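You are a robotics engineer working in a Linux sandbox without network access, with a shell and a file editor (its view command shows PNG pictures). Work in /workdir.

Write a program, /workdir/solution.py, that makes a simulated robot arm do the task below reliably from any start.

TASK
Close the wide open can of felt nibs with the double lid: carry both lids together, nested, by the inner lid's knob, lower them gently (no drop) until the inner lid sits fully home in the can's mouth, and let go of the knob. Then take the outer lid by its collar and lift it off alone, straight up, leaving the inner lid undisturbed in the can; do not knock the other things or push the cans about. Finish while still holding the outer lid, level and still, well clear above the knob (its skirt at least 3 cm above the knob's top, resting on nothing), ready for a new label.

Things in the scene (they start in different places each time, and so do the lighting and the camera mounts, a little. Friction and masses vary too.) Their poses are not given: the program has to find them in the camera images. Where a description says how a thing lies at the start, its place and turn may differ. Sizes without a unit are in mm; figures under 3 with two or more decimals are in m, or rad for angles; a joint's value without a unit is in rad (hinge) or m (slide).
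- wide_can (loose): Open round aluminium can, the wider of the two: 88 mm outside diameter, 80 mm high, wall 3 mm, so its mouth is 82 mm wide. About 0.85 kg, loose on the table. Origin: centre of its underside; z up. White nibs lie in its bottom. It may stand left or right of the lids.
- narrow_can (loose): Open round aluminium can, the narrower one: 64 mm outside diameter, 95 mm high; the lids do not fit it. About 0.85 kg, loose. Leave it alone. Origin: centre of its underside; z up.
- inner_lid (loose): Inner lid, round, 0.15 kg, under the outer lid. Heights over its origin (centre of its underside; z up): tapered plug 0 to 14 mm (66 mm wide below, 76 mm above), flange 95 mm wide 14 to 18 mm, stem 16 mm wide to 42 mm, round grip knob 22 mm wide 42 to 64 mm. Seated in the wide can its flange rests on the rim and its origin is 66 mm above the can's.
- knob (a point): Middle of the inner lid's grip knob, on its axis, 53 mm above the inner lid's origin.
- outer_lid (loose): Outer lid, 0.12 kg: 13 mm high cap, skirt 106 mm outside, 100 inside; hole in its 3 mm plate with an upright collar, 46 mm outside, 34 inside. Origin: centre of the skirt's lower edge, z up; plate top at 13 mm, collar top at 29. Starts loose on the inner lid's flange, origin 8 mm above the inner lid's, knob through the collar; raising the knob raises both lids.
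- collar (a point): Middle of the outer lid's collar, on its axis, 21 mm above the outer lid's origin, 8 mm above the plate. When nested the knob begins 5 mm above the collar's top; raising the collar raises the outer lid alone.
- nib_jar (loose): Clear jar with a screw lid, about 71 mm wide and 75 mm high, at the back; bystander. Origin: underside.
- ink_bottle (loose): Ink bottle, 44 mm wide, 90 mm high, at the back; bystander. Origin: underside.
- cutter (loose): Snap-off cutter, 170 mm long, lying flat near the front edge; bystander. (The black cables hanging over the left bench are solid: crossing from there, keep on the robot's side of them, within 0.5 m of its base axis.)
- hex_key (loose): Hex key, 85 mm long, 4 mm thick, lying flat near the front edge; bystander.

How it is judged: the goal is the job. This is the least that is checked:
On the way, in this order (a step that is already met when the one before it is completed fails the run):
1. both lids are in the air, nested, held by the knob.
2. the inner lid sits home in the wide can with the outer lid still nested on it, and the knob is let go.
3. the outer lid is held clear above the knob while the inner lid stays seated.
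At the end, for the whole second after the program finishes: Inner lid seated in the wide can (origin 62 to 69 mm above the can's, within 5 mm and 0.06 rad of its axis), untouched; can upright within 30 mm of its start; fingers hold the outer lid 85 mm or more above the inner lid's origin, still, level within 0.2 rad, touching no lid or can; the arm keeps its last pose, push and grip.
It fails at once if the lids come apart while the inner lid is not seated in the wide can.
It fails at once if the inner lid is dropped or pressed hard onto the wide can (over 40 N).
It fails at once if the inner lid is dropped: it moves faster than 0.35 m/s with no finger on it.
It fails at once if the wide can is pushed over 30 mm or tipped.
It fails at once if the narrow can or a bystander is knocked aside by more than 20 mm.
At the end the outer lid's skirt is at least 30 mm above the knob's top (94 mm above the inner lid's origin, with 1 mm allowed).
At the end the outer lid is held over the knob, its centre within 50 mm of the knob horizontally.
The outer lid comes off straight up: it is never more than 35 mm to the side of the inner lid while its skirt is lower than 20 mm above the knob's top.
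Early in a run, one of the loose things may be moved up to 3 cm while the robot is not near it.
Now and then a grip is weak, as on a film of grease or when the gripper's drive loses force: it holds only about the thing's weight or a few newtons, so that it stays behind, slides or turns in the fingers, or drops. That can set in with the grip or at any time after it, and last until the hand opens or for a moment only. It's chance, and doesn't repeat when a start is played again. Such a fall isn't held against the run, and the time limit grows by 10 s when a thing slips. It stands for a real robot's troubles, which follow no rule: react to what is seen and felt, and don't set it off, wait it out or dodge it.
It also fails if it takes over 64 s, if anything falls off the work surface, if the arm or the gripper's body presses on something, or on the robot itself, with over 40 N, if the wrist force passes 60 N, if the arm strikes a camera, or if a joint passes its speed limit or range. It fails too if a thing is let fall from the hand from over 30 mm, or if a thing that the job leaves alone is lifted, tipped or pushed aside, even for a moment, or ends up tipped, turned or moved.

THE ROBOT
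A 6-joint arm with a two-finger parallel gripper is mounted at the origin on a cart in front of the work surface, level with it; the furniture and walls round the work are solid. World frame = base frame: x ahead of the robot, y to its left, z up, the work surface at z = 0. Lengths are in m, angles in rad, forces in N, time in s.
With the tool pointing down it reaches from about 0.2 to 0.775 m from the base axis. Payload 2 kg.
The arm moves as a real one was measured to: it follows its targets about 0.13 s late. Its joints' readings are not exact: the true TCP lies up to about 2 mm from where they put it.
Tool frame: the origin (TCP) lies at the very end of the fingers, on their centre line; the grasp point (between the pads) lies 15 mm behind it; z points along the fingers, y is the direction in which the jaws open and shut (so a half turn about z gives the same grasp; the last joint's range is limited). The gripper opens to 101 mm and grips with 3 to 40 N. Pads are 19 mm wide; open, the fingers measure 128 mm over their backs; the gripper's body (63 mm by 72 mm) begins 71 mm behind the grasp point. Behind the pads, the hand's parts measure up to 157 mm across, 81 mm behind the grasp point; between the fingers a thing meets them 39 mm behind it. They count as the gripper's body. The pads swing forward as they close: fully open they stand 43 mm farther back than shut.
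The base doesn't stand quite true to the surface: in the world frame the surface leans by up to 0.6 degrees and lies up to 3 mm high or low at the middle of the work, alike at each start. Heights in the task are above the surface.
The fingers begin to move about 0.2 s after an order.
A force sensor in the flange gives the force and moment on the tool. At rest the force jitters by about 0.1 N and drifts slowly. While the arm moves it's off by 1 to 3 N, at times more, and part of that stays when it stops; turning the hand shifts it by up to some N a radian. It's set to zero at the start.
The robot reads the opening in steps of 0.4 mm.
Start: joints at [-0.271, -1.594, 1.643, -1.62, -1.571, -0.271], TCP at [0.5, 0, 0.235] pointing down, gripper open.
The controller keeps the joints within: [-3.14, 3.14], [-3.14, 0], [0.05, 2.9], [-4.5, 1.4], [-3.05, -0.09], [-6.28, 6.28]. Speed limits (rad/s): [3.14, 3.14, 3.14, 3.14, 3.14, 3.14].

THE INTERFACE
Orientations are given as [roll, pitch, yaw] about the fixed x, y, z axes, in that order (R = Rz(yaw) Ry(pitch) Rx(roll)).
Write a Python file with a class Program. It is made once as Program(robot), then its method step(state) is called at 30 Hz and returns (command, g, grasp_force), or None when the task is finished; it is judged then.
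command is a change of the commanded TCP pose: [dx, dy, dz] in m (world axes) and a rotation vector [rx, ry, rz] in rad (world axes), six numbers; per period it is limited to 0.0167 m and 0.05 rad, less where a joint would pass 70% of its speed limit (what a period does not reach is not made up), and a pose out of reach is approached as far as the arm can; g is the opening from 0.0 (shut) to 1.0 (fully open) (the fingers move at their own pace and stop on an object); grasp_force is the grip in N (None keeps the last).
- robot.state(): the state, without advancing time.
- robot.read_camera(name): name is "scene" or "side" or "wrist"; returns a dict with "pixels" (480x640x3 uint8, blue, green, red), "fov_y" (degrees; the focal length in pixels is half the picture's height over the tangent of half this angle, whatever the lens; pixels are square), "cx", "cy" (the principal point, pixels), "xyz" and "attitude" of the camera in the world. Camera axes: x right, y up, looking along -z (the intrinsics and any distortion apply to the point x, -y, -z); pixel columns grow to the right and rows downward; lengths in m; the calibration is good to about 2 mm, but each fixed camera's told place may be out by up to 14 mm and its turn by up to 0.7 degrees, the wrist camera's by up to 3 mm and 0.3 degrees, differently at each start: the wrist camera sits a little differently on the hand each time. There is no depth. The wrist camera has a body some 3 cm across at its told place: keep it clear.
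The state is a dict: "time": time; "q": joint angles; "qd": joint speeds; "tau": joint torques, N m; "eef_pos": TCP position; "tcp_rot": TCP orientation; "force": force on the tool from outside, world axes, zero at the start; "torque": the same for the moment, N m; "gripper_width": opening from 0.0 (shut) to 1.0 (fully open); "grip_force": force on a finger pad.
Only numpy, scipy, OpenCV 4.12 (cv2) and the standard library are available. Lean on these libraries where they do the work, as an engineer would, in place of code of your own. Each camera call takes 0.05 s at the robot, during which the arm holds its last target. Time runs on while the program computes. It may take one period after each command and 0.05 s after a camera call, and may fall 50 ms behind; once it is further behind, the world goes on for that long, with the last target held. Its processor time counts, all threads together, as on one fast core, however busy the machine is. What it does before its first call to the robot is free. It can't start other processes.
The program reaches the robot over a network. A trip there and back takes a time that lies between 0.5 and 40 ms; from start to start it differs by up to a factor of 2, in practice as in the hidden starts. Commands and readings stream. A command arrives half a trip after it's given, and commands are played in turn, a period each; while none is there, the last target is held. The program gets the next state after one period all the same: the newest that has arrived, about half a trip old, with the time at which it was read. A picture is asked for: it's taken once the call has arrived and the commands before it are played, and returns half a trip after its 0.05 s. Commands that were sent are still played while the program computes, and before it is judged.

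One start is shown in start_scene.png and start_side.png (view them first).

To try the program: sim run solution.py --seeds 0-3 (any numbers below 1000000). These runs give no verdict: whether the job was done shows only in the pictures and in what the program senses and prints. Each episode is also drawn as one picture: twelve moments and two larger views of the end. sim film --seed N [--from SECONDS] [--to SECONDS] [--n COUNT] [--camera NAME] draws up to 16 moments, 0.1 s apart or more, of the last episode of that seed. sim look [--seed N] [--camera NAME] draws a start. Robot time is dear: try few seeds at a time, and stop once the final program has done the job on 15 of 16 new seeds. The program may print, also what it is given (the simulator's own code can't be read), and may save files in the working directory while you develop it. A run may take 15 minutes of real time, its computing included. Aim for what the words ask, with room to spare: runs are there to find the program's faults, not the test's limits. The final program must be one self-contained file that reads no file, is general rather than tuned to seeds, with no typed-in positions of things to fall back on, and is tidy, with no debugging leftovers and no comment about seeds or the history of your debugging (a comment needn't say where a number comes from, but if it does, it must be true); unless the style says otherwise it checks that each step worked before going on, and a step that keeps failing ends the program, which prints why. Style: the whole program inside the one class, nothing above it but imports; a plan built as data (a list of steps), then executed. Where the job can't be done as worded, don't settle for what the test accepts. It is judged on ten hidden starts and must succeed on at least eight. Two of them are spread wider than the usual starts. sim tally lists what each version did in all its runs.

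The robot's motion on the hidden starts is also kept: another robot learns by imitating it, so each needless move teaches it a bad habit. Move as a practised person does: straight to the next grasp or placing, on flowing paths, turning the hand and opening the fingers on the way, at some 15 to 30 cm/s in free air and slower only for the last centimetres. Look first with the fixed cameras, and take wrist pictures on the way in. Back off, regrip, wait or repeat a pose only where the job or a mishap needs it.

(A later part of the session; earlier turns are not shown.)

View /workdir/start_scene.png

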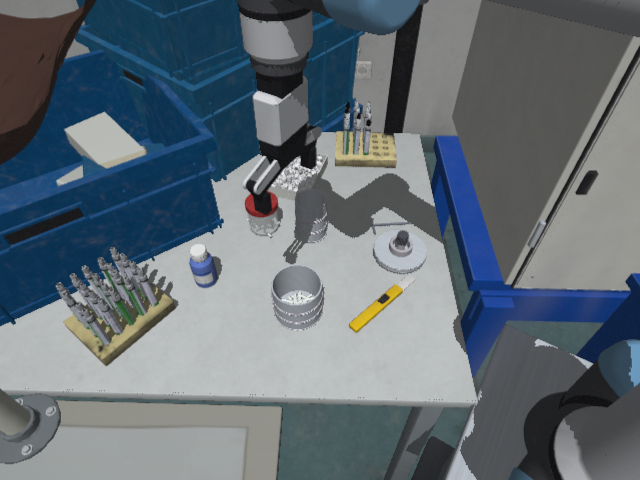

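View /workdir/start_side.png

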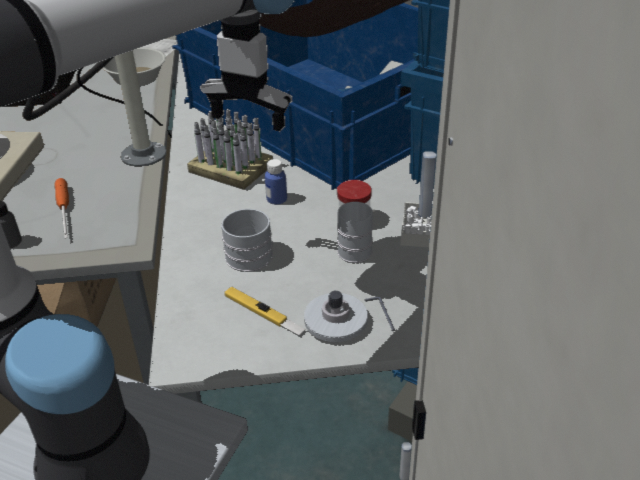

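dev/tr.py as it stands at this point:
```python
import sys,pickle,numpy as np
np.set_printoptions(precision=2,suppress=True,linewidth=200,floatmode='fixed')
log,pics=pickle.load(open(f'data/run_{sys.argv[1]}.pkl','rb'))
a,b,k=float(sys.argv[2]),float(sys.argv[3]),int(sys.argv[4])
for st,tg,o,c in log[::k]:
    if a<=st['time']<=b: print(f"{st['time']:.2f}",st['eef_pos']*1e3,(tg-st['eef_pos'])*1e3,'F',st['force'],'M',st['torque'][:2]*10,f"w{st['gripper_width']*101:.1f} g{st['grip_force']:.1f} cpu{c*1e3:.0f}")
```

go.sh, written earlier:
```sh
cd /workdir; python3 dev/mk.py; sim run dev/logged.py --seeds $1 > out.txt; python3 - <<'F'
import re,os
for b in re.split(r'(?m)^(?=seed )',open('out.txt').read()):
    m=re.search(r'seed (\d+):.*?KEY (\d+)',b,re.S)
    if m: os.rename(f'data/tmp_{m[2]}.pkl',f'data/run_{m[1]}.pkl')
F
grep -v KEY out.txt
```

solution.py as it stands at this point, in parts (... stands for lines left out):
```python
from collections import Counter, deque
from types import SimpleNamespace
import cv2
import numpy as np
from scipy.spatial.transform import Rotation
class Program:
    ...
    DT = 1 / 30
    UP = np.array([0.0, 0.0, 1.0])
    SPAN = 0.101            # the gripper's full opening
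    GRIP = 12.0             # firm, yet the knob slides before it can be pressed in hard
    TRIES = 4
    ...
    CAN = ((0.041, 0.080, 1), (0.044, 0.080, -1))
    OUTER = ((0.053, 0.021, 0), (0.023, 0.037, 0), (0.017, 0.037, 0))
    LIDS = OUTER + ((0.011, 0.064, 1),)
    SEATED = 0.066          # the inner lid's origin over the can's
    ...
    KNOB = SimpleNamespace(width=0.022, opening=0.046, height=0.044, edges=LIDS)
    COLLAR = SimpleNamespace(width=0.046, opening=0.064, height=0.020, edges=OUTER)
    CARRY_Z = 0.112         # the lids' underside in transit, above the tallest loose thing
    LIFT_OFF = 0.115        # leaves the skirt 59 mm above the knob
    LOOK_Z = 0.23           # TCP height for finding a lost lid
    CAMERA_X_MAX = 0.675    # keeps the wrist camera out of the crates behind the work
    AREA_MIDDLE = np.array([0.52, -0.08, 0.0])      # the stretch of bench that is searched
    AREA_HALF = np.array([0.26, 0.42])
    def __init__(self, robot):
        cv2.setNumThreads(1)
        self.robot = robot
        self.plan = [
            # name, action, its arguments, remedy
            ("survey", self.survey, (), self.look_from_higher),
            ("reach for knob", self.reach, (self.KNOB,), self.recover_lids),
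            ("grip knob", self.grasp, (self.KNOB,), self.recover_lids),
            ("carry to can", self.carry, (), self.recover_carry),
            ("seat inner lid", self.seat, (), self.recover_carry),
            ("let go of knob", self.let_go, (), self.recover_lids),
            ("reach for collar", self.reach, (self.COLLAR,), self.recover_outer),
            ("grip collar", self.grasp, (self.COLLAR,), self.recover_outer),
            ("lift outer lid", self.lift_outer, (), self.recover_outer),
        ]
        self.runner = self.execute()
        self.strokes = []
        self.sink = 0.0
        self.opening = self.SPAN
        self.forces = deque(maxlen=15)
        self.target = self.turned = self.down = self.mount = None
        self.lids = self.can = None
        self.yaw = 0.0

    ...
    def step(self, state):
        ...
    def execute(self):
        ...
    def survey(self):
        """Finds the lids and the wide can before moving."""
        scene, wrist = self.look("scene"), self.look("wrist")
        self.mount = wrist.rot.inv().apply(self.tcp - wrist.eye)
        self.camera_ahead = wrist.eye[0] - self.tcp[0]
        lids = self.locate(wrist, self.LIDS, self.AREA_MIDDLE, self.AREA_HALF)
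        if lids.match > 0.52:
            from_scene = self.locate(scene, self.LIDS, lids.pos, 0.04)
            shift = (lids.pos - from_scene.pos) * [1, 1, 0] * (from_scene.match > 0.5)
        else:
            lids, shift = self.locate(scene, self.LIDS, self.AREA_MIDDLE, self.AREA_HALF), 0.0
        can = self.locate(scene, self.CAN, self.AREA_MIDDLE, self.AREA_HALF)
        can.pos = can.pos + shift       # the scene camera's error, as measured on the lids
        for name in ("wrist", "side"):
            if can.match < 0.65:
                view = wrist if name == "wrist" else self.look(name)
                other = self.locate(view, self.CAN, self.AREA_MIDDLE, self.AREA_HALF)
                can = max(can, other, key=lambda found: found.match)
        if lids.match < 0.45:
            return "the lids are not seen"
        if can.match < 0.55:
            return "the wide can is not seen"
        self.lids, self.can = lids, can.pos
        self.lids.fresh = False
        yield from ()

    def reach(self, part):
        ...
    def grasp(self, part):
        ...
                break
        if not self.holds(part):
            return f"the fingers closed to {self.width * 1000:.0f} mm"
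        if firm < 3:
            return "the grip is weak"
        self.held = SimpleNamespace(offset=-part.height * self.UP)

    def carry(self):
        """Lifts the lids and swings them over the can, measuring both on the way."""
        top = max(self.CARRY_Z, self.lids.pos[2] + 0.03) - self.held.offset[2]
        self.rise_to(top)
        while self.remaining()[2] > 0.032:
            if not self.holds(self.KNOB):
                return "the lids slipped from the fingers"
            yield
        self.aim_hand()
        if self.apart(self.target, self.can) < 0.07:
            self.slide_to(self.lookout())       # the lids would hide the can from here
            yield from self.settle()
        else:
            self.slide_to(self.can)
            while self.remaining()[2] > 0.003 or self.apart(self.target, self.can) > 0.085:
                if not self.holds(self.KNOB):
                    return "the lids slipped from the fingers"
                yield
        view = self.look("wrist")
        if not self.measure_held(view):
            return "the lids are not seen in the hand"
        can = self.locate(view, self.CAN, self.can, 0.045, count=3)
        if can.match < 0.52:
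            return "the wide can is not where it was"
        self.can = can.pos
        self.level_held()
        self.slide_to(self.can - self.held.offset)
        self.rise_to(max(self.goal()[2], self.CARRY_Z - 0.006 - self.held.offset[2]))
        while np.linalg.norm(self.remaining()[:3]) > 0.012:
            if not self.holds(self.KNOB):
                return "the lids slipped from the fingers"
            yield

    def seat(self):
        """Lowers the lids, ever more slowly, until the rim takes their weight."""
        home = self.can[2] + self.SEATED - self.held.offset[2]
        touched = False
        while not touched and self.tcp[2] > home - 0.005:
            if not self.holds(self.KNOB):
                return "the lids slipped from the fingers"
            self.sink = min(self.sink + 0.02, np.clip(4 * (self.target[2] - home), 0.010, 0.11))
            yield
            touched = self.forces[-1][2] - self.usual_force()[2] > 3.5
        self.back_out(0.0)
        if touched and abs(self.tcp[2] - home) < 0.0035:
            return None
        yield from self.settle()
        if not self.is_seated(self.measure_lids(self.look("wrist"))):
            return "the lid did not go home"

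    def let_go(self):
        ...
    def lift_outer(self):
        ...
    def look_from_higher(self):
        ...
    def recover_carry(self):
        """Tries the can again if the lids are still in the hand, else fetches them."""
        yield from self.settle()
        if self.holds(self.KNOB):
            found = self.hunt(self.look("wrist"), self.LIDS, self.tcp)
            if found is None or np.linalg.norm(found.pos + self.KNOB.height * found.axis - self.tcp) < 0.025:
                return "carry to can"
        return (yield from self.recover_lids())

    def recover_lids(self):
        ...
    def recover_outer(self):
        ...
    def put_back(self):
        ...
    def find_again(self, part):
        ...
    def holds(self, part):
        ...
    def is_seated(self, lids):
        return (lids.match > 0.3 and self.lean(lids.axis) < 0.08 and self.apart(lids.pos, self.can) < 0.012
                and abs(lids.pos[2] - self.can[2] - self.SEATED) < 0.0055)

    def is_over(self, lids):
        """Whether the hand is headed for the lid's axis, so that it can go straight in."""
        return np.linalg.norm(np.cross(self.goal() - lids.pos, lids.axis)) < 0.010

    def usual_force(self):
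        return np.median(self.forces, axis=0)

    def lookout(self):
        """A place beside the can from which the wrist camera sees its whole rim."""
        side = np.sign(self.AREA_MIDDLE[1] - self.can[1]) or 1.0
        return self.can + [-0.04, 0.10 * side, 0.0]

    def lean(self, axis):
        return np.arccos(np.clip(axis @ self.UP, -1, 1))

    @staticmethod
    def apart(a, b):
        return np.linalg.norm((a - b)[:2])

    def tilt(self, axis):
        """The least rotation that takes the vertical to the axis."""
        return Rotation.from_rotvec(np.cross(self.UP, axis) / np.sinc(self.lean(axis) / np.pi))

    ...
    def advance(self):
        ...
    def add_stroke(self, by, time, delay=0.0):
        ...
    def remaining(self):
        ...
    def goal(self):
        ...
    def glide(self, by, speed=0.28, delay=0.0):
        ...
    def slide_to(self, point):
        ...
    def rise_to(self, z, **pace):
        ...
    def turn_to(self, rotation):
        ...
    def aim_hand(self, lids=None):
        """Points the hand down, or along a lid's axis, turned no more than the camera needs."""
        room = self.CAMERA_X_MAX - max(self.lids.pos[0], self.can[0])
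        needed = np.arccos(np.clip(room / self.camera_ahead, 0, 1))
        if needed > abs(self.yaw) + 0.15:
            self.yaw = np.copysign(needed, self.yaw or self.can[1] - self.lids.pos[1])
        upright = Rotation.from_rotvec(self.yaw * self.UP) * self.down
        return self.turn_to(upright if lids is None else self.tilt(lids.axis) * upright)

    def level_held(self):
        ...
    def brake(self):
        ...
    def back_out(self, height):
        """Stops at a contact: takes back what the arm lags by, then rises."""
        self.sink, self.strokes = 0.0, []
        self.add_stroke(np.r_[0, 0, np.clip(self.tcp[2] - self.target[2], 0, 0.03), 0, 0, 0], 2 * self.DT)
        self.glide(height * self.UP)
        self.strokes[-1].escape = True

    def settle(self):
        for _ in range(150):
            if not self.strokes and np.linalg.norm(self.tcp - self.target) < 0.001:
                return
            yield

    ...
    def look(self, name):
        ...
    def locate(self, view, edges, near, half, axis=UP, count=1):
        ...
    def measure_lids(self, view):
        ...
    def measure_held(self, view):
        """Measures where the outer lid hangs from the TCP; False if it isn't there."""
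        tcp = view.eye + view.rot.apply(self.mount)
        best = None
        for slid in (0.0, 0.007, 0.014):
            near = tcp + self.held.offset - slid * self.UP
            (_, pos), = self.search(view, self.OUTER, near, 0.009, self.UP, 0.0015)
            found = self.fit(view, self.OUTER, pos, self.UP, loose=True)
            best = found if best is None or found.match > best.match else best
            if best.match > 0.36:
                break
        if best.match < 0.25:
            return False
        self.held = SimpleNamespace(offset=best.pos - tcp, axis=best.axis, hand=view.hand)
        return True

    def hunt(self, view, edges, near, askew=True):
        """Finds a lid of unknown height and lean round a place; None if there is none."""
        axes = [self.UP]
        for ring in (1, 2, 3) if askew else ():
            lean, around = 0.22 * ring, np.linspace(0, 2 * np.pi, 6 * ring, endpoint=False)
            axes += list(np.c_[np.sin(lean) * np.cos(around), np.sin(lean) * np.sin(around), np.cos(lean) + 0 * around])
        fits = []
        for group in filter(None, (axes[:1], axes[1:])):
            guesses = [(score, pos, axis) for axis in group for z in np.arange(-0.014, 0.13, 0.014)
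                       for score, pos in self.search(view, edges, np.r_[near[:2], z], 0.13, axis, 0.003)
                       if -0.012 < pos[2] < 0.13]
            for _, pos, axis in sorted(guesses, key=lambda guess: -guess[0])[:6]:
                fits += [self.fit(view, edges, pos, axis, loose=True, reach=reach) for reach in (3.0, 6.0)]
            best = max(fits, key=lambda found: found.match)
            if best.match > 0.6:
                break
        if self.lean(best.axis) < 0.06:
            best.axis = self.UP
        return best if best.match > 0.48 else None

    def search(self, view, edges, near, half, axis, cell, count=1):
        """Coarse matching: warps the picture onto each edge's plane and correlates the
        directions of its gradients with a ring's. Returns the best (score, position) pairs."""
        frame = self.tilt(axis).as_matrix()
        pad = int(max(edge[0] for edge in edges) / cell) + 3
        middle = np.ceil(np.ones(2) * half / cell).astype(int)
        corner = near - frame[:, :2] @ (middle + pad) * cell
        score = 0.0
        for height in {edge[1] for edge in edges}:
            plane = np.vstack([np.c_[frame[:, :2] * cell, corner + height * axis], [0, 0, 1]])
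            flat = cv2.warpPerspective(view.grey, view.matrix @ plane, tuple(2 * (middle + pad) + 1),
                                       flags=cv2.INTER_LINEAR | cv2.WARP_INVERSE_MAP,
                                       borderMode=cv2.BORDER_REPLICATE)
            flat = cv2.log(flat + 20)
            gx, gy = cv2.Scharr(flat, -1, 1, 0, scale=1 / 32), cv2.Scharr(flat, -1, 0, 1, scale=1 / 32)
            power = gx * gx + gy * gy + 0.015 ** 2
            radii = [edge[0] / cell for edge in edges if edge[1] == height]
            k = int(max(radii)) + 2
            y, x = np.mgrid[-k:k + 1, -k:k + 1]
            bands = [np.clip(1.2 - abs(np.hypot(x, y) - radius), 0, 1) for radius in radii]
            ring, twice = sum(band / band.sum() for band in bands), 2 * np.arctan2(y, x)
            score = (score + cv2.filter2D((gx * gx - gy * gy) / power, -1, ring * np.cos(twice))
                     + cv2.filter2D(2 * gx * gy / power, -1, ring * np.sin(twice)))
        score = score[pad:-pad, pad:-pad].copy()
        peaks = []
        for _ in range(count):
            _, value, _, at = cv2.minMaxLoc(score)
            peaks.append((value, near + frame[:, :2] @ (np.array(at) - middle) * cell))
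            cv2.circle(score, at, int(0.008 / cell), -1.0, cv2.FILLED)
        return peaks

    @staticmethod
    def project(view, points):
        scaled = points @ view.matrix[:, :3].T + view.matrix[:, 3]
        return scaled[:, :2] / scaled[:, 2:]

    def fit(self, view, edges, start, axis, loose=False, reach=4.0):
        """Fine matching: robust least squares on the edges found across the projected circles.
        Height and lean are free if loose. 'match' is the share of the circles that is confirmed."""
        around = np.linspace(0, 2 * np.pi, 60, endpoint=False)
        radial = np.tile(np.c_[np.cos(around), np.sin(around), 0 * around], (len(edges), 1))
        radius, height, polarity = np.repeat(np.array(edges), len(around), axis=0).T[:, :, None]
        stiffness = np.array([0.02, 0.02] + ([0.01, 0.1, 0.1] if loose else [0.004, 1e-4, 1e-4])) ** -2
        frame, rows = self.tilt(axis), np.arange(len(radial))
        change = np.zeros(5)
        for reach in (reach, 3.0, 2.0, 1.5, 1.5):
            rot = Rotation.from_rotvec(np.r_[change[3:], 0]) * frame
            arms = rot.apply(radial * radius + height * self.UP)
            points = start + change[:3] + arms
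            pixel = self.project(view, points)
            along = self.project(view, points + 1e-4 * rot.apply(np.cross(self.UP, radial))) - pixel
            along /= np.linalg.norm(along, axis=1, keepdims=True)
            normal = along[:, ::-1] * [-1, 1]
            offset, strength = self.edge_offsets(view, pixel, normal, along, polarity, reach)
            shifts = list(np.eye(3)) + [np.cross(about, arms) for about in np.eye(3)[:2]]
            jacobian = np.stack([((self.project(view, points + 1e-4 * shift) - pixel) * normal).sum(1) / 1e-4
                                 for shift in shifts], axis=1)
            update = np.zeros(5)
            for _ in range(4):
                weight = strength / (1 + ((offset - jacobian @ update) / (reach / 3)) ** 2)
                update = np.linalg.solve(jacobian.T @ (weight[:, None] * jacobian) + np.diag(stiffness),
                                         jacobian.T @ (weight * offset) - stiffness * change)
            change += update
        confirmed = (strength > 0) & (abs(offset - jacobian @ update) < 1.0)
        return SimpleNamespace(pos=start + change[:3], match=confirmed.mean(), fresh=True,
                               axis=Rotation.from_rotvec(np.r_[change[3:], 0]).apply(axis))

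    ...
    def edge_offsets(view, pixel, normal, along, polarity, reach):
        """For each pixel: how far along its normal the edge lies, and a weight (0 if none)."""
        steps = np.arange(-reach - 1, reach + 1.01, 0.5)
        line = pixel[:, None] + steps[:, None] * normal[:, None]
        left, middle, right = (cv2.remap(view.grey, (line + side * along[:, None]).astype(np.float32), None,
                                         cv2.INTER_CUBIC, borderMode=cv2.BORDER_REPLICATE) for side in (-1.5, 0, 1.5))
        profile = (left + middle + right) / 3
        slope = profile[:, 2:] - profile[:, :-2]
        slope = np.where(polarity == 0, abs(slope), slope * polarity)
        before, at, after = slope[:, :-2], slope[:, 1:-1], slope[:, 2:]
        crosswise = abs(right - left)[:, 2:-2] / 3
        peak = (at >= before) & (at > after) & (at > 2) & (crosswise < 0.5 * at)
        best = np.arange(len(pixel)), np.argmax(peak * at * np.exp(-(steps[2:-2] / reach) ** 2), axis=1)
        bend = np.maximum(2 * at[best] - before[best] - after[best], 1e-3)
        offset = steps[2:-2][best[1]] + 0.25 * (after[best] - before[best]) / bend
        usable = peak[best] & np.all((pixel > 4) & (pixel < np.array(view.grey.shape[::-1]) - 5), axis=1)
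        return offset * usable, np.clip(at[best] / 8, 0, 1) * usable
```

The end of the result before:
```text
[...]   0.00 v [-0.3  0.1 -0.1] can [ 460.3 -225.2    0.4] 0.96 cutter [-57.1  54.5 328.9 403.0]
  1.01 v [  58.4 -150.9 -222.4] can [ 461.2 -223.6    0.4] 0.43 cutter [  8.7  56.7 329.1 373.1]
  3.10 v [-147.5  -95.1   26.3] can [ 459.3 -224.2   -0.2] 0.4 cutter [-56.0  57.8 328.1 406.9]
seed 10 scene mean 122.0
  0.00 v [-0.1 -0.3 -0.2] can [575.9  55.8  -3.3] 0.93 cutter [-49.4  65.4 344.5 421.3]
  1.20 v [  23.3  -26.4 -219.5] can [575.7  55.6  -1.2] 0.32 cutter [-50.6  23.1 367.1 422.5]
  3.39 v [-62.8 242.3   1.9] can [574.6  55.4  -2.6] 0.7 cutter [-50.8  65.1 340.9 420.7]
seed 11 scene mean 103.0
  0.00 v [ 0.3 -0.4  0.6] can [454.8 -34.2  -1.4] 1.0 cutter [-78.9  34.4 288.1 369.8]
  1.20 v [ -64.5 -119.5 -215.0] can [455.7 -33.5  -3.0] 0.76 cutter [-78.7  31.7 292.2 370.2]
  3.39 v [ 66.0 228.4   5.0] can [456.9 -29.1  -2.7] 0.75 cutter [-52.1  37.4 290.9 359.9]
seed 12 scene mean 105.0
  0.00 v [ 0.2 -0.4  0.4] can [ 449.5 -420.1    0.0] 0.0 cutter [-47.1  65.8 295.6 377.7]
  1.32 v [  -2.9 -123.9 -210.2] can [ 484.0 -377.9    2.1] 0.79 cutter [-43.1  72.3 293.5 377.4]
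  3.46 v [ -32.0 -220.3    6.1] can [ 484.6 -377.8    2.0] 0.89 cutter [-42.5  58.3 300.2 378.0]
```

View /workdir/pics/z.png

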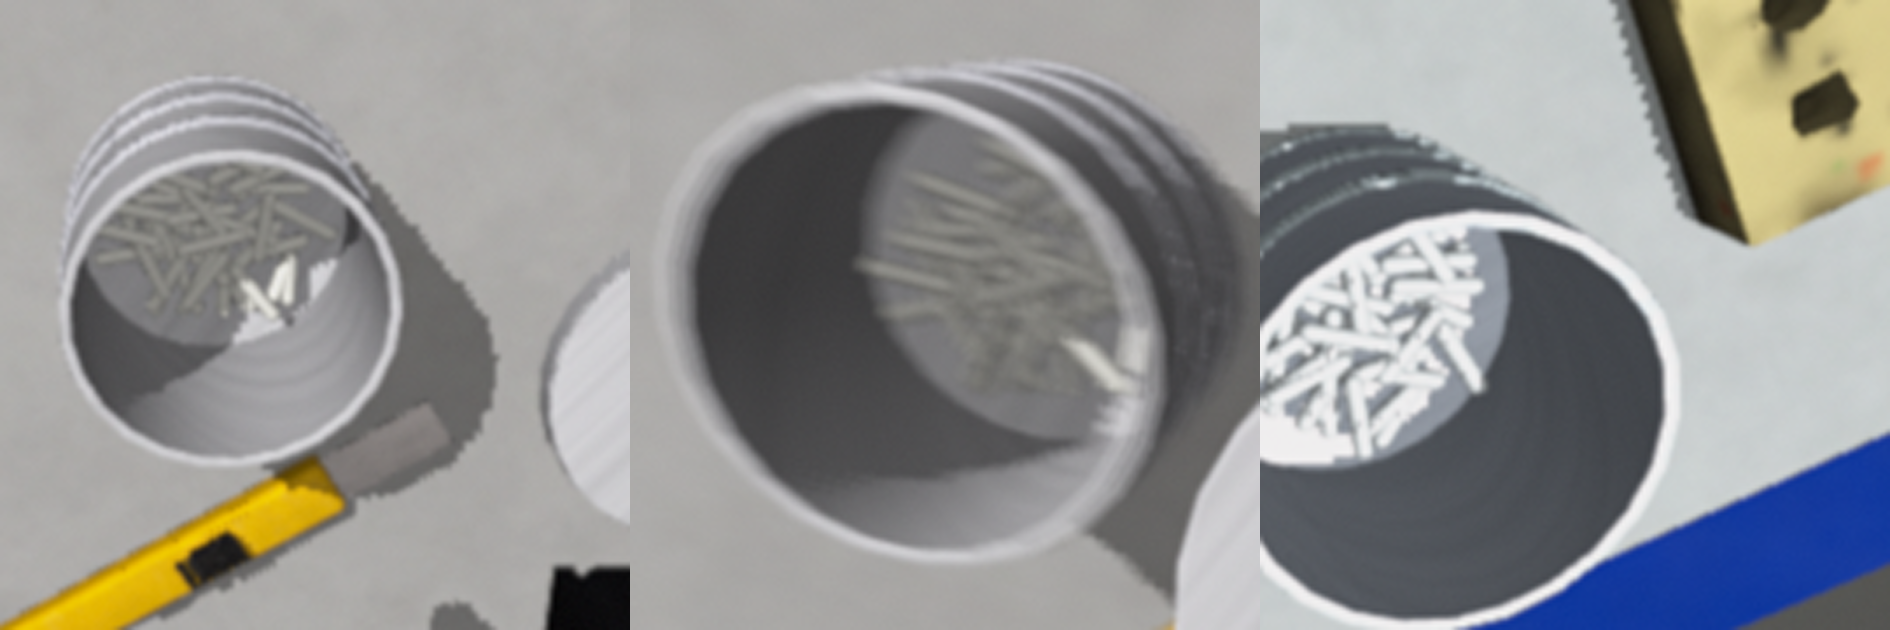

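```bash
cd /workdir; python3 dev/tr.py 11 4.2 5.4 1; cat > dev/h.py <<'E'
import sys,pickle,numpy as np,time;sys.path.insert(0,'.')
from solution import Program
np.set_printoptions(precision=4,suppress=True)
class R:
    def read_camera(s,n): return s.d[n]
r=R();p=Program(r);r.d=pickle.load(open(f'data/start_12.pkl','rb'));v=p.look('wrist')
for z in np.arange(-.014,.06,.007):
    (sc,q),=p.search(v,p.LIDS,np.array([.5,-.12,z]),.13,p.UP,.003)
    print(round(sc,2),q,[(f.pos,f.axis[:2],round(f.match,2)) for f in (p.fit(v,p.LIDS,q,p.UP,True,k) for k in(3.,6.))])
E
python3 dev/h.py
```

```text
4.22 [456.41 -27.05 137.20] [  0.20   0.29 -17.64] F [-0.31  0.07 -2.55] M [ 0.33 -0.05] w21.4 g11.5 cpu0
4.25 [456.42 -26.91 133.68] [  0.18   0.14 -16.15] F [-0.19  0.58 -3.39] M [ 0.14 -0.01] w21.4 g11.5 cpu0
4.28 [456.41 -26.82 130.28] [  0.19   0.05 -14.51] F [-0.29 -0.12 -3.99] M [0.05 0.09] w21.4 g11.5 cpu0
4.32 [456.38 -26.75 127.09] [  0.23  -0.02 -12.85] F [ 0.24 -0.76 -3.91] M [0.05 0.16] w21.4 g11.5 cpu0
4.35 [456.35 -26.72 124.20] [  0.26  -0.05 -11.28] F [ 0.59 -0.37 -3.40] M [0.02 0.01] w21.4 g11.5 cpu0
4.38 [456.33 -26.70 121.61] [ 0.28 -0.07 -9.84] F [ 0.20 -0.34 -3.01] M [0.01 0.12] w21.4 g11.5 cpu0
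4.42 [456.32 -26.69 119.31] [ 0.29 -0.08 -8.54] F [ 0.37 -0.02 -3.18] M [-0.13  0.08] w21.4 g11.5 cpu0
4.45 [456.33 -26.68 117.35] [ 0.28 -0.09 -7.43] F [-0.01  0.23 -2.93] M [-0.02  0.08] w21.4 g11.5 cpu0
4.48 [456.33 -26.69 115.63] [ 0.28 -0.08 -6.45] F [ 0.24  0.32 -2.75] M [-0.10  0.02] w21.4 g11.5 cpu1
4.52 [456.33 -26.73 114.09] [ 0.28 -0.04 -5.56] F [-0.72 -1.34 -1.77] M [-5.03  3.08] w21.4 g11.6 cpu0
4.55 [456.30 -26.93 112.81] [ 0.31  0.16 -4.85] F [-1.68 -3.07 -0.49] M [-9.76  6.12] w21.4 g11.7 cpu0
4.58 [456.31 -27.01 111.69] [ 0.30  0.24 -4.21] F [-1.27 -2.53 -1.22] M [-6.75  3.99] w21.4 g11.7 cpu0
4.62 [456.39 -27.00 110.75] [ 0.22  0.23 -3.70] F [-1.43 -1.99 -1.17] M [-6.30  3.45] w21.4 g11.7 cpu0
4.65 [456.37 -26.99 109.85] [ 0.24  0.22 -3.16] F [-1.15 -2.23 -1.18] M [-6.96  4.05] w21.4 g11.7 cpu0
4.68 [456.35 -26.97 109.08] [ 0.26  0.21 -2.72] F [-0.21 -1.49 -2.67] M [-5.09  2.19] w21.4 g11.6 cpu0
4.72 [456.31 -26.95 108.37] [ 0.29  0.18 -2.35] F [-0.86 -1.83 -2.47] M [-6.57  3.68] w21.4 g11.6 cpu0
4.75 [456.28 -26.94 107.78] [ 0.33  0.17 -2.08] F [-0.57 -1.32 -2.62] M [-6.25  3.59] w21.4 g11.6 cpu0
4.78 [456.28 -26.94 107.27] [ 0.33  0.17 -1.91] F [-0.72 -1.78 -2.71] M [-6.16  3.64] w21.4 g11.6 cpu0
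4.82 [456.28 -26.93 106.82] [ 0.33  0.16 -1.80] F [-1.03 -1.80 -2.48] M [-6.20  3.81] w21.4 g11.6 cpu0
4.85 [456.27 -26.94 106.43] [ 0.34  0.18 -1.74] F [-0.82 -1.81 -2.26] M [-6.11  3.85] w21.4 g11.6 cpu0
4.88 [456.28 -26.93 106.07] [ 0.33  0.16 -1.71] F [-0.83 -1.70 -2.31] M [-6.12  3.90] w21.4 g11.6 cpu0
4.92 [456.27 -26.93 105.72] [ 0.34  0.17 -1.69] F [-2.19 -1.98 -1.37] M [-6.77  6.68] w21.4 g11.7 cpu0
4.95 [456.29 -26.94 105.40] [ 0.31  0.18 -1.71] F [-1.67 -1.64 -0.40] M [-4.70  4.96] w21.4 g11.7 cpu0
4.98 [456.44 -26.97 105.26] [ 0.17  0.20 -0.78] F [-3.74 -1.25  8.31] M [-2.97 11.60] w21.4 g12.5 cpu1
5.02 [456.62 -27.05 105.18] [-0.01  0.28  0.08] F [-4.85 -1.30 12.45] M [-2.52 14.93] w21.4 g12.9 cpu0
5.05 [456.77 -27.11 105.09] [-0.16  0.34  0.17] F [-5.81 -0.82 16.64] M [-2.00 18.25] w21.4 g13.3 cpu0
5.08 [456.90 -27.19 105.09] [-0.30  0.42  0.17] F [-6.14 -1.07 18.16] M [-2.01 18.94] w21.4 g13.4 cpu0
5.12 [456.89 -27.18 105.16] [-0.28  0.41  0.10] F [-5.00 -1.20 13.02] M [-3.55 14.47] w21.4 g12.9 cpu0
5.15 [456.82 -27.15 105.25] [-0.21  0.38  0.00] F [-2.26 -1.96  6.02] M [-6.01  6.18] w21.4 g12.3 cpu0
5.18 [456.77 -27.15 105.28] [-0.16  0.38 -0.03] F [-1.02 -2.42  3.02] M [-7.57  2.91] w21.4 g12.0 cpu0
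5.22 [456.71 -27.15 105.31] [-0.10  0.38 -0.05] F [-0.93 -2.78  1.93] M [-7.64  2.29] w21.4 g11.9 cpu0
5.25 [456.65 -27.02 105.28] [-0.04  0.25 -0.02] F [ 0.10 -0.31  0.25] M [-0.02 -0.05] w23.4 g0.0 cpu0
5.28 [456.63 -26.85 105.24] [-0.02  0.09  0.02] F [ 0.05 -0.01  0.55] M [0.21 0.08] w27.3 g0.0 cpu0
5.32 [456.63 -26.82 105.24] [-0.02  0.05  0.02] F [-0.34 -0.19  0.45] M [0.12 0.01] w31.7 g0.0 cpu0
5.35 [456.61 -26.80 105.24] [0.00 0.03 0.01] F [-0.20 -0.09  0.34] M [-0.05  0.03] w36.0 g0.0 cpu0
5.38 [456.60 -26.78 105.25] [0.00 0.02 0.01] F [-0.07 -0.25  0.69] M [0.03 0.11] w40.4 g0.0 cpu0
2.32 [ 0.5   -0.234 -0.014] [(array([ 0.5028, -0.228 , -0.0016]), array([0.0103, 0.0203]), np.float64(0.75)), (array([ 0.5028, -0.228 , -0.0017]), array([0.0103, 0.0204]), np.float64(0.75))]
2.56 [ 0.503 -0.231 -0.007] [(array([ 0.5028, -0.2279, -0.0015]), array([0.0104, 0.0201]), np.float64(0.75)), (array([ 0.5028, -0.2279, -0.0015]), array([0.0103, 0.0201]), np.float64(0.74))]
2.47 [ 0.503 -0.228  0.   ] [(array([ 0.5028, -0.2278, -0.0014]), array([0.0104, 0.0199]), np.float64(0.74)), (array([ 0.5028, -0.2278, -0.0015]), array([0.0103, 0.0199]), np.float64(0.74))]
2.48 [ 0.506 -0.222  0.007] [(array([ 0.5029, -0.2278, -0.0014]), array([0.0103, 0.0197]), np.float64(0.74)), (array([ 0.5029, -0.2277, -0.0013]), array([0.0104, 0.0198]), np.float64(0.73))]
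2.48 [ 0.506 -0.216  0.014] [(array([ 0.5029, -0.2277, -0.0012]), array([0.0105, 0.0195]), np.float64(0.74)), (array([ 0.5029, -0.2277, -0.0013]), array([0.0104, 0.0196]), np.float64(0.74))]
2.54 [ 0.509 -0.21   0.021] [(array([ 0.5095, -0.2094,  0.0235]), array([0.0229, 0.0285]), np.float64(0.36)), (array([ 0.509 , -0.2108,  0.0214]), array([0.024 , 0.0378]), np.float64(0.36))]
2.37 [ 0.512 -0.204  0.028] [(array([ 0.5116, -0.2044,  0.031 ]), array([0.0169, 0.0104]), np.float64(0.36)), (array([ 0.5084, -0.2128,  0.0184]), array([0.028 , 0.0547]), np.float64(0.39))]
2.43 [ 0.512 -0.204  0.035] [(array([ 0.5118, -0.2039,  0.0316]), array([0.0131, 0.0096]), np.float64(0.39)), (array([ 0.5103, -0.2074,  0.0265]), array([0.0175, 0.0174]), np.float64(0.37))]
2.38 [ 0.515 -0.198  0.042] [(array([ 0.5128, -0.2026,  0.0338]), array([0.0071, 0.0078]), np.float64(0.38)), (array([ 0.5123, -0.203 ,  0.0331]), array([0.0091, 0.0084]), np.float64(0.39))]
2.08 [ 0.515 -0.195  0.049] [(array([ 0.5123, -0.2008,  0.036 ]), array([0.0061, 0.0008]), np.float64(0.4)), (array([ 0.5129, -0.2018,  0.0348]), array([0.0027, 0.0078]), np.float64(0.4))]
2.02 [ 0.518 -0.189  0.056] [(array([ 0.5134, -0.201 ,  0.0362]), array([-0.0079,  0.0071]), np.float64(0.4)), (array([ 0.5132, -0.2017,  0.0352]), array([0.0038, 0.0066]), np.float64(0.38))]
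```

```bash
cd /workdir; python3 - <<'E'
s=open('solution.py').read()
def rep(a,b):
    global s
    assert s.count(a)==1,(s.count(a),a); s=s.replace(a,b)
rep("""            while self.remaining()[2] > 0.003 or self.apart(self.target, self.can) > 0.085:
""","""            # The earliest picture is the sharpest, as the hand is slow at the top of the lift.
            while self.remaining()[2] > 0.006 or not self.can_in_view():
""")
rep("""    def usual_force(self):""","""    def can_in_view(self):
        \"\"\"Whether the can's rim will be inside a wrist picture taken now, from carrying height.\"\"\"
        eye = (self.tcp + self.target) / 2
        ahead, aside, _ = Rotation.from_rotvec(-self.yaw * self.UP).apply(self.can - eye)
        return ahead < 0.10 and abs(aside) < 0.185

    def usual_force(self):""")
rep('''turned no more than the camera needs."""
        room = self.CAMERA_X_MAX - max(self.lids.pos[0], self.can[0])
        needed = np.arccos(np.clip(room / self.camera_ahead, 0, 1))
        if needed > abs(self.yaw) + 0.15:
            self.yaw = np.copysign(needed, self.yaw or self.can[1] - self.lids.pos[1])
''','''turned no more than the camera needs:
        to stay out of the crates, and to see the can past the fingers."""
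        room = self.CAMERA_X_MAX - max(self.lids.pos[0], self.can[0])
        needed = np.arccos(np.clip(room / self.camera_ahead, 0, 1))
        if self.yaw is None:
            towards = self.can - self.lids.pos
            bearing = np.arctan2(towards[1], towards[0])
            self.yaw = np.copysign(max(needed, abs(bearing) - 2.0), bearing)
        elif needed > abs(self.yaw) + 0.15:
            self.yaw = np.copysign(needed, self.yaw)
''')
rep("""        self.lids = self.can = None
        self.yaw = 0.0
""","""        self.lids = self.can = self.yaw = None
""")
rep("np.r_[near[:2], z], 0.13, axis","np.r_[near[:2], z], 0.15, axis")
rep("""            found = self.hunt(self.look("wrist"), self.LIDS, self.tcp)
            if found is None or""","""            view = self.look("wrist")
            found = None if self.measure_held(view) else self.hunt(view, self.LIDS, self.tcp)
            if found is None or""")
open('solution.py','w').write(s)
E
sed -i 's/^grep -v KEY out.txt/grep -v -e KEY -e drawn -e printed: out.txt | sed "s,(forces.*limit),,"/' dev/go.sh; bash dev/go.sh 9,11,16-21; sim tally | tail -2
```

```text
seed 9: ran (8.17 s)
  peaks : {'wrist_N': 12.61, 'joint_speed': 0.28}
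      0.00 loc4 ([565.9, -157.0, -2.6], [0.0, 0.0], 0.75)
      0.00 loc4 ([559.0, -149.6, -7.1], [-0.0, -0.0], 0.75)
      0.00 loc2 ([453.0, -216.8, -3.2], [0.0, -0.0], 0.97)
      0.99 loc4 ([564.2, -155.4, -4.4], [0.0, 0.0], 0.67)
      held True [ -2.1  -1.6 -40.4] [-0.005  0.017] 0.38 yaw -0.58
      2.85 loc2 ([458.9, -223.6, 1.4], [0.0, 0.0], 0.83)
      4.38 contact dz 3.1 [-0.6  1.1  6.8]
      4.81 lids ([458.5, -223.5, 65.0], [0.014, 0.009], 0.59)
      held True [ -1.   -2.1 -19.2] [-0.003  0.015] 0.68 yaw -0.58
    Done: the inner lid is seated and the outer lid is held above it.
seed 11: ran (9.33 s)
  peaks : {'wrist_N': 11.32, 'joint_speed': 0.21}
      0.00 loc4 ([406.0, -192.6, 0.1], [0.0, 0.0], 0.75)
      0.00 loc4 ([404.3, -196.2, -3.7], [0.0, 0.0], 0.78)
      0.00 loc2 ([451.6, -36.4, -3.5], [0.0, -0.0], 1.0)
      1.23 loc4 ([405.9, -193.6, -4.3], [0.0, 0.0], 0.62)
      held True [  0.1  -2.3 -41.2] [0.011 0.018] 0.44 yaw 0.0
      3.12 loc2 ([456.0, -32.6, -1.9], [0.0, -0.0], 0.47)
    3.1 s, carry to can: the wide can is not where it was
      held True [  0.2  -2.2 -41.2] [0.009 0.019] 0.48 yaw 0.0
      held True [  0.2  -2.2 -41.2] [0.008 0.018] 0.46 yaw 0.0
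      3.58 loc2 ([455.7, -33.4, -3.3], [0.0, 0.0], 0.99)
      5.53 contact dz 1.5 [-0.4  0.5  5.6]
      5.97 lids ([455.7, -33.4, 63.9], [0.013, 0.009], 0.61)
      held True [  0.4  -2.  -19.5] [-0.007  0.011] 0.68 yaw 0.0
    Done: the inner lid is seated and the outer lid is held above it.
seed 16: ran (9.23 s, 0.05 s of it while the program computed)
  peaks : {'wrist_N': 8.99, 'joint_speed': 0.25}
      0.00 loc4 ([431.7, -85.6, -1.4], [0.0, 0.0], 0.73)
      0.00 loc4 ([435.5, -73.3, -11.5], [0.0, -0.0], 0.73)
      0.00 loc2 ([483.8, -280.0, -5.4], [0.0, -0.0], 0.86)
      0.88 loc4 ([432.0, -85.2, -1.4], [0.0, 0.0], 0.76)
      held True [  0.1  -0.3 -42. ] [ 0.002 -0.003] 0.44 yaw -0.0
      2.86 loc2 ([482.9, -302.5, -0.6], [0.0, -0.0], 0.42)
    2.9 s, carry to can: the wide can is not where it was
      held True [  0.1  -0.4 -42. ] [ 0.003 -0.004] 0.43 yaw -0.0
      held True [  0.   -0.4 -42.1] [0.004 0.001] 0.47 yaw -0.0
      3.32 loc2 ([483.7, -300.7, 2.1], [0.0, 0.0], 0.75)
      5.53 contact dz -1.4 [-1.3  1.1  6.9]
      5.96 lids ([483.3, -300.6, 66.1], [0.015, 0.002], 0.6)
      held True [  0.7  -0.9 -18.8] [-0.004  0.019] 0.64 yaw -0.0
    Done: the inner lid is seated and the outer lid is held above it.
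seed 17: ran (9.72 s)
  peaks : {'wrist_N': 10.97, 'joint_speed': 0.55}
      0.00 loc4 ([392.3, -212.4, -0.2], [0.0, 0.0], 0.72)
      0.00 loc4 ([404.7, -206.6, -2.1], [0.0, 0.0], 0.78)
      0.00 loc2 ([613.2, 87.7, -1.6], [0.0, -0.0], 0.94)
      1.33 loc4 ([394.0, -210.3, -1.3], [0.0, 0.0], 0.75)
      held True [  0.1   0.2 -42. ] [0.001 0.009] 0.47 yaw 0.63
      4.36 loc2 ([606.0, 80.3, -1.2], [-0.0, -0.0], 0.56)
      5.98 contact dz 0.8 [-1.8  0.1  7.7]
      6.42 lids ([606.3, 81.2, 65.6], [0.008, -0.005], 0.62)
      held True [  0.1  -0.5 -22.6] [0.004 0.011] 0.6 yaw 0.63
    Done: the inner lid is seated and the outer lid is held above it.
seed 18: ran (9.01 s, 0.07 s of it while the program computed)
  peaks : {'wrist_N': 7.39, 'joint_speed': 0.2}
      0.00 loc4 ([515.9, -76.9, -2.0], [0.0, 0.0], 0.78)
      0.00 loc4 ([513.9, -70.8, -5.3], [-0.0, 0.0], 0.6)
      0.00 loc2 ([541.1, -255.5, -4.5], [0.0, -0.0], 0.96)
      0.82 loc4 ([516.1, -76.5, -2.8], [0.0, 0.0], 0.73)
      held True [ -0.7  -1.8 -41. ] [0.011 0.006] 0.42 yaw -0.0
      2.63 loc2 ([543.0, -262.8, 2.7], [0.0, 0.0], 0.45)
    2.6 s, carry to can: the wide can is not where it was
      held True [ -0.7  -1.8 -41. ] [0.012 0.005] 0.43 yaw -0.0
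      held True [ -0.7  -1.8 -41. ] [0.012 0.004] 0.44 yaw -0.0
      3.08 loc2 ([543.5, -262.2, 2.0], [0.0, 0.0], 0.91)
      5.31 contact dz -1.5 [-0.7  0.5  5.7]
      5.74 lids ([543.5, -262.3, 66.4], [0.013, 0.011], 0.61)
      held True [  0.3  -1.7 -22.8] [0.005 0.021] 0.59 yaw -0.0
    Done: the inner lid is seated and the outer lid is held above it.
seed 19: ran (9.45 s)
  peaks : {'wrist_N': 6.93, 'joint_speed': 0.23}
      0.00 loc4 ([464.0, 3.9, -3.2], [0.0, 0.0], 0.77)
      0.00 loc4 ([456.2, 10.2, -5.1], [0.0, 0.0], 0.68)
      0.00 loc2 ([475.7, -289.5, -2.2], [0.0, -0.0], 0.98)
      0.75 loc4 ([463.2, 3.7, -5.2], [0.0, 0.0], 0.71)
      held True [ -1.1   0.6 -40.2] [0.009 0.008] 0.4 yaw -0.0
      3.20 loc2 ([477.9, -298.6, -0.9], [0.0, 0.0], 0.42)
    3.2 s, carry to can: the wide can is not where it was
      held True [ -1.   -0.2 -40.2] [0.009 0.007] 0.41 yaw -0.0
      held True [ -1.   -0.2 -40.2] [0.01  0.005] 0.41 yaw -0.0
      3.67 loc2 ([479.2, -297.2, 0.5], [0.0, 0.0], 0.91)
      5.80 contact dz -1.4 [-0.5  0.6  3.6]
      6.20 lids ([479.0, -297.5, 64.9], [0.016, 0.022], 0.58)
      held True [  0.2   0.6 -19.6] [0.003 0.007] 0.62 yaw -0.0
    Done: the inner lid is seated and the outer lid is held above it.
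seed 20: ran (8.41 s)
  peaks : {'wrist_N': 10.75, 'joint_speed': 0.27}
      0.00 loc4 ([435.9, -23.6, -1.0], [0.0, 0.0], 0.69)
      0.00 loc4 ([433.7, -34.6, 0.1], [0.0, 0.0], 0.72)
      0.00 loc2 ([404.4, -233.8, 1.9], [0.0, 0.0], 0.89)
      0.76 loc4 ([436.0, -24.0, -0.8], [0.0, 0.0], 0.64)
      held True [  0.   -0.9 -42.7] [-0.002  0.016] 0.42 yaw -0.0
      2.64 loc2 ([407.9, -221.7, 2.0], [0.0, 0.0], 0.65)
      4.70 contact dz -0.9 [-1.1  0.9  6.6]
      5.13 lids ([407.1, -221.9, 65.8], [0.022, 0.006], 0.56)
      held True [  0.7  -1.  -19.3] [0.01  0.008] 0.66 yaw -0.0
    Done: the inner lid is seated and the outer lid is held above it.
seed 21: ran (9.63 s)
  peaks : {'wrist_N': 10.23, 'joint_speed': 0.21}
      0.00 loc4 ([409.7, -208.3, -2.1], [0.0, 0.0], 0.74)
      0.00 loc4 ([413.2, -215.4, -1.6], [-0.0, 0.0], 0.71)
      0.00 loc2 ([517.2, 5.9, 2.7], [-0.0, 0.0], 0.88)
      1.29 loc4 ([411.0, -206.6, -2.4], [0.0, 0.0], 0.74)
      held True [ -0.   -1.  -41.9] [-0.003  0.009] 0.45 yaw 0.0
      3.35 loc2 ([517.6, -5.8, -0.4], [-0.0, -0.0], 0.28)
    3.4 s, carry to can: the wide can is not where it was
      held True [  0.1  -1.  -41.7] [-0.008  0.01 ] 0.44 yaw 0.0
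      held True [  0.1  -1.  -41.6] [-0.009  0.009] 0.44 yaw 0.0
      3.85 loc2 ([517.2, 11.9, -2.0], [0.0, 0.0], 0.65)
      5.87 contact dz 1.4 [-1.3 -0.4  6.3]
      6.30 lids ([516.8, 12.0, 64.4], [0.01, 0.001], 0.6)
      held True [  0.2  -0.9 -19.6] [-0.003 -0.001] 0.71 yaw 0.0
    Done: the inner lid is seated and the outer lid is held above it.
8 run
version 5, dev/logged.py: 8 runs, on seeds 9,11,16-21; peak wrist force 13 N, highest fall 1 mm, largest shift of a thing to be left alone 0 mm
The program as it stands hasn't run.
```

```bash
cd /workdir; python3 - <<'E'
s=open('solution.py').read()
def rep(a,b):
    global s
    assert s.count(a)==1,(s.count(a),a); s=s.replace(a,b)
a=s.index("    def carry(self):");b=s.index("    def seat(self):")
s=s[:a]+'''    def carry(self):
        """Lifts the lids and swings them over the can, measuring both on the way."""
        slipped = "the lids slipped from the fingers"
        self.rise_to(max(self.CARRY_Z, self.lids.pos[2] + 0.03) - self.held.offset[2])
        if not (yield from self.holding_until(self.KNOB, lambda: self.remaining()[2] < 0.032)):
            return slipped
        self.aim_hand()
        if self.apart(self.target, self.can) < 0.07:
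            self.slide_to(self.lookout())       # from here the lids would hide the can
            moments = [lambda: not self.strokes]
        else:
            # The hand is slow at the top of the lift, so the earliest picture is the least
            # blurred. A second one is taken only if the first leaves a doubt.
            self.slide_to(self.can)
            moments = [lambda: self.remaining()[2] < 0.004 and self.can_in_view(),
                       lambda: self.apart(self.target, self.can) < 0.085]
        for moment in moments:
            if not (yield from self.holding_until(self.KNOB, lambda: moment() or not self.strokes)):
                return slipped
            view = self.look("wrist")
            can = self.locate(view, self.CAN, self.can, 0.045, count=3)
            if can.match > 0.58:
                break
            yield
        if not self.measure_held(view):
            return "the lids are not seen in the hand"
        if can.match < 0.52:
            return "the wide can is not where it was"
        self.can = can.pos
        self.level_held()
        self.slide_to(self.can - self.held.offset)
        self.rise_to(max(self.goal()[2], self.CARRY_Z - 0.006 - self.held.offset[2]))
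        if not (yield from self.holding_until(self.KNOB, lambda: np.linalg.norm(self.remaining()[:3]) < 0.012)):
            return slipped

'''+s[b:]
a=s.index("    def can_in_view(self):");b=s.index("    def usual_force(self):")
s=s[:a]+'''    def can_in_view(self):
        """Whether nearly all of the can's rim would be inside a wrist picture taken now."""
        radius, height, _ = self.CAN[1]
        tcp = self.tcp + 0.3 * (self.target - self.tcp)
        rim = self.can + height * self.UP + radius * self.circle(24)
        then = self.first_view
        as_then = (then.hand * self.turned.inv()).apply(rim - tcp) + self.tcp_in(then)
        return self.in_picture(then, self.project(then, as_then)).mean() > 0.85

'''+s[b:]
rep('''    def settle(self):''','''    def holding_until(self, part, reached):
        """Lets the motion run until a condition is met; False if the part is lost first."""
        while self.holds(part) and not reached():
            yield
        return self.holds(part)

    def settle(self):''')
rep('''    @staticmethod
    def project(view, points):''','''    def tcp_in(self, view):
        """Where the TCP was when a wrist picture was taken."""
        return view.eye + view.rot.apply(self.mount)

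    @staticmethod
    def circle(count):
        around = np.linspace(0, 2 * np.pi, count, endpoint=False)
        return np.c_[np.cos(around), np.sin(around), np.zeros(count)]

    @staticmethod
    def in_picture(view, pixel):
        return np.all((pixel > 4) & (pixel < np.array(view.grey.shape[::-1]) - 5), axis=1)

    @staticmethod
    def project(view, points):''')
rep("        tcp = view.eye + view.rot.apply(self.mount)\n","        tcp = self.tcp_in(view)\n")
rep("""        around = np.linspace(0, 2 * np.pi, 60, endpoint=False)
        radial = np.tile(np.c_[np.cos(around), np.sin(around), 0 * around], (len(edges), 1))
        radius, height, polarity = np.repeat(np.array(edges), len(around), axis=0).T[:, :, None]
""","""        radial = np.tile(self.circle(60), (len(edges), 1))
        radius, height, polarity = np.repeat(np.array(edges), 60, axis=0).T[:, :, None]
""")
rep("frame, rows = self.tilt(axis), np.arange(len(radial))","frame = self.tilt(axis)")
rep("""    @staticmethod
    def edge_offsets(view,""","""    def edge_offsets(self, view,""")
rep("np.all((pixel > 4) & (pixel < np.array(view.grey.shape[::-1]) - 5), axis=1)\n        return offset","self.in_picture(view, pixel)\n        return offset")
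rep("""            lean, around = 0.22 * ring, np.linspace(0, 2 * np.pi, 6 * ring, endpoint=False)
            axes += list(np.c_[np.sin(lean) * np.cos(around), np.sin(lean) * np.sin(around), np.cos(lean) + 0 * around])
""","""            axes += list(np.sin(0.22 * ring) * self.circle(6 * ring) + np.cos(0.22 * ring) * self.UP)
""")
rep("""        self.camera_ahead = wrist.eye[0] - self.tcp[0]
""","""        self.camera_ahead = wrist.eye[0] - self.tcp[0]
        self.first_view = wrist
""")
open('solution.py','w').write(s)
E
bash dev/go.sh 11,21-27; sim tally | tail -2
```

```text
seed 11: ran (8.82 s)
  peaks : {'wrist_N': 13.16, 'joint_speed': 0.21}
      0.00 loc4 ([406.0, -192.6, 0.1], [0.0, 0.0], 0.75)
      0.00 loc4 ([404.3, -196.2, -3.7], [0.0, 0.0], 0.78)
      0.00 loc2 ([451.6, -36.4, -3.5], [0.0, -0.0], 1.0)
      1.23 loc4 ([405.9, -193.6, -4.3], [0.0, 0.0], 0.62)
      3.23 loc2 ([456.4, -30.6, -2.2], [-0.0, 0.0], 0.59)
      held True [  0.2  -2.3 -41.2] [0.01  0.019] 0.47 yaw 0.0
      5.02 contact dz 0.4 [-1.1 -0.1  4.3]
      5.45 lids ([456.3, -31.0, 64.0], [0.011, 0.008], 0.6)
      held True [  0.4  -1.9 -19.5] [-0.006  0.009] 0.63 yaw 0.0
    Done: the inner lid is seated and the outer lid is held above it.
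seed 21: ran (9.08 s)
  peaks : {'wrist_N': 12.8, 'joint_speed': 0.21}
      0.00 loc4 ([409.7, -208.3, -2.1], [0.0, 0.0], 0.74)
      0.00 loc4 ([413.2, -215.4, -1.6], [-0.0, 0.0], 0.71)
      0.00 loc2 ([517.2, 5.9, 2.7], [-0.0, 0.0], 0.88)
      1.29 loc4 ([411.0, -206.6, -2.4], [0.0, 0.0], 0.74)
      3.58 loc2 ([517.1, 11.9, -2.2], [0.0, 0.0], 0.88)
      held True [ -0.1  -1.  -42.2] [-0.001  0.016] 0.44 yaw 0.0
      5.32 contact dz 1.0 [-1.4  0.1  7.6]
      5.75 lids ([518.1, 14.5, 64.9], [-0.003, -0.038], 0.53)
      held True [ -0.1  -1.  -19.8] [-0.007  0.006] 0.66 yaw 0.0
    Done: the inner lid is seated and the outer lid is held above it.
seed 22: ran (8.77 s, 0.05 s of it while the program computed)
  peaks : {'wrist_N': 7.42, 'joint_speed': 0.19}
      0.00 loc4 ([565.8, -49.7, -5.0], [-0.0, -0.0], 0.78)
      0.00 loc4 ([552.3, -43.2, -12.4], [0.0, -0.0], 0.77)
      0.00 loc2 ([516.8, -276.1, -4.9], [0.0, -0.0], 0.97)
      0.85 loc4 ([565.0, -48.4, -4.5], [0.0, -0.0], 0.73)
      3.01 loc2 ([532.4, -288.3, -1.0], [0.0, 0.0], 0.72)
      held True [ -0.4  -1.2 -42.1] [-0.007  0.003] 0.44 yaw -0.0
      5.00 contact dz -1.0 [-0.5  0.2  5.2]
      5.43 lids ([531.9, -289.1, 63.3], [0.013, 0.016], 0.6)
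      held True [  0.6  -1.5 -19.2] [-0.005  0.009] 0.66 yaw -0.0
    Done: the inner lid is seated and the outer lid is held above it.
seed 23: ran (9.85 s)
  peaks : {'wrist_N': 7.32, 'joint_speed': 0.5}
      0.00 loc4 ([547.2, -207.8, 1.4], [0.0, 0.0], 0.72)
      0.00 loc4 ([539.4, -203.5, -3.2], [0.0, 0.0], 0.75)
      0.00 loc2 ([668.5, 45.8, -3.2], [0.0, -0.0], 0.9)
      1.87 loc4 ([550.1, -204.7, 1.9], [0.0, 0.0], 0.74)
      4.59 loc2 ([678.4, 45.4, 0.3], [-0.0, 0.0], 0.82)
      held True [  0.4  -0.2 -44.9] [0.003 0.023] 0.43 yaw 1.57
      6.12 contact dz 0.1 [-0.6 -0.5  5.8]
      6.55 lids ([679.0, 47.9, 68.2], [0.003, -0.007], 0.55)
      held True [  1.2  -0.5 -21.4] [-0.008  0.013] 0.63 yaw 1.57
    Done: the inner lid is seated and the outer lid is held above it.
seed 24: ran (8.75 s)
  peaks : {'wrist_N': 8.06, 'joint_speed': 0.21}
      0.00 loc4 ([470.3, -147.9, -3.8], [0.0, 0.0], 0.73)
      0.00 loc4 ([470.2, -143.0, -7.4], [0.0, 0.0], 0.76)
      0.00 loc2 ([559.2, -333.7, -1.3], [0.0, -0.0], 0.94)
      0.95 loc4 ([470.0, -147.3, -4.2], [0.0, 0.0], 0.74)
      3.10 loc2 ([559.5, -344.0, -1.7], [0.0, 0.0], 0.73)
      held True [ -0.5   1.3 -42.7] [0.009 0.004] 0.43 yaw -0.0
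      5.05 contact dz -1.1 [-0.9  0.9  7.1]
      5.48 lids ([559.8, -345.2, 63.1], [0.009, 0.024], 0.6)
      held True [  0.1   1.4 -20. ] [0.007 0.013] 0.67 yaw -0.0
    Done: the inner lid is seated and the outer lid is held above it.
seed 25: ran (8.67 s)
  peaks : {'wrist_N': 10.55, 'joint_speed': 0.2}
      0.00 loc4 ([499.5, -114.8, -1.8], [0.0, 0.0], 0.74)
      0.00 loc4 ([485.6, -125.0, -9.7], [0.0, -0.0], 0.75)
      0.00 loc2 ([568.0, 100.8, -9.2], [0.0, -0.0], 1.0)
      0.81 loc4 ([499.2, -114.5, -1.8], [0.0, 0.0], 0.78)
      3.09 loc2 ([580.7, 112.4, -1.1], [-0.0, -0.0], 0.8)
      held True [ -1.1   1.  -43.8] [ 0.018 -0.008] 0.44 yaw 0.0
      4.97 contact dz -0.7 [-1.4 -0.2  6.8]
      5.41 lids ([581.7, 113.5, 65.0], [0.001, -0.014], 0.57)
      held True [  0.    1.  -19.6] [-0.008  0.012] 0.66 yaw 0.0
    Done: the inner lid is seated and the outer lid is held above it.
seed 26: ran (12.46 s, 0.05 s of it while the program computed)
  peaks : {'wrist_N': 16.21, 'joint_speed': 0.21}
      0.00 loc4 ([417.1, -203.3, -2.2], [0.0, 0.0], 0.74)
      0.00 loc4 ([422.3, -186.9, -11.2], [0.0, -0.0], 0.73)
      0.00 loc2 ([475.2, 87.7, -11.8], [0.0, -0.0], 0.93)
      1.32 loc4 ([419.0, -203.7, -3.4], [0.0, 0.0], 0.62)
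    2.9 s, carry to can: the lids slipped from the fingers
      3.91 hunt ([419.3, -204.2, -1.6], [0.0, 0.0], 0.78)
      6.70 loc2 ([476.5, 75.0, -0.2], [-0.0, -0.0], 0.49)
      6.99 loc2 ([475.9, 75.0, -0.5], [0.0, -0.0], 0.61)
      held True [  0.1   0.2 -42.7] [0.016 0.005] 0.46 yaw 0.0
      8.69 contact dz -0.3 [-2.9  0.1  8.9]
      9.12 lids ([475.7, 75.2, 65.1], [0.012, -0.008], 0.63)
      held True [  0.6  -0.1 -18.9] [-0.005  0.003] 0.66 yaw 0.0
    Done: the inner lid is seated and the outer lid is held above it.
seed 27: ran (8.88 s)
  peaks : {'wrist_N': 8.85, 'joint_speed': 0.2}
      0.00 loc4 ([532.7, -85.1, -4.5], [0.0, 0.0], 0.78)
      0.00 loc4 ([537.1, -71.5, -12.5], [0.0, -0.0], 0.75)
      0.00 loc2 ([451.2, -291.2, -4.8], [0.0, -0.0], 0.91)
      0.80 loc4 ([531.9, -83.6, -4.7], [0.0, 0.0], 0.72)
      2.86 loc2 ([447.4, -310.0, 0.0], [0.0, 0.0], 0.73)
      held True [ -0.2  -3.  -42.1] [-0.006  0.006] 0.48 yaw -0.0
      5.08 contact dz -2.0 [-0.7  0.6  3.7]
      5.52 lids ([447.0, -310.3, 63.6], [0.015, 0.011], 0.59)
      held True [  0.6  -2.9 -18.9] [-0.003  0.006] 0.67 yaw -0.0
    Done: the inner lid is seated and the outer lid is held above it.
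8 run
version 6, dev/logged.py: 8 runs, on seeds 11,21-27; peak wrist force 16 N, highest fall 1 mm, largest shift of a thing to be left alone 1 mm
The program as it stands hasn't run.
```

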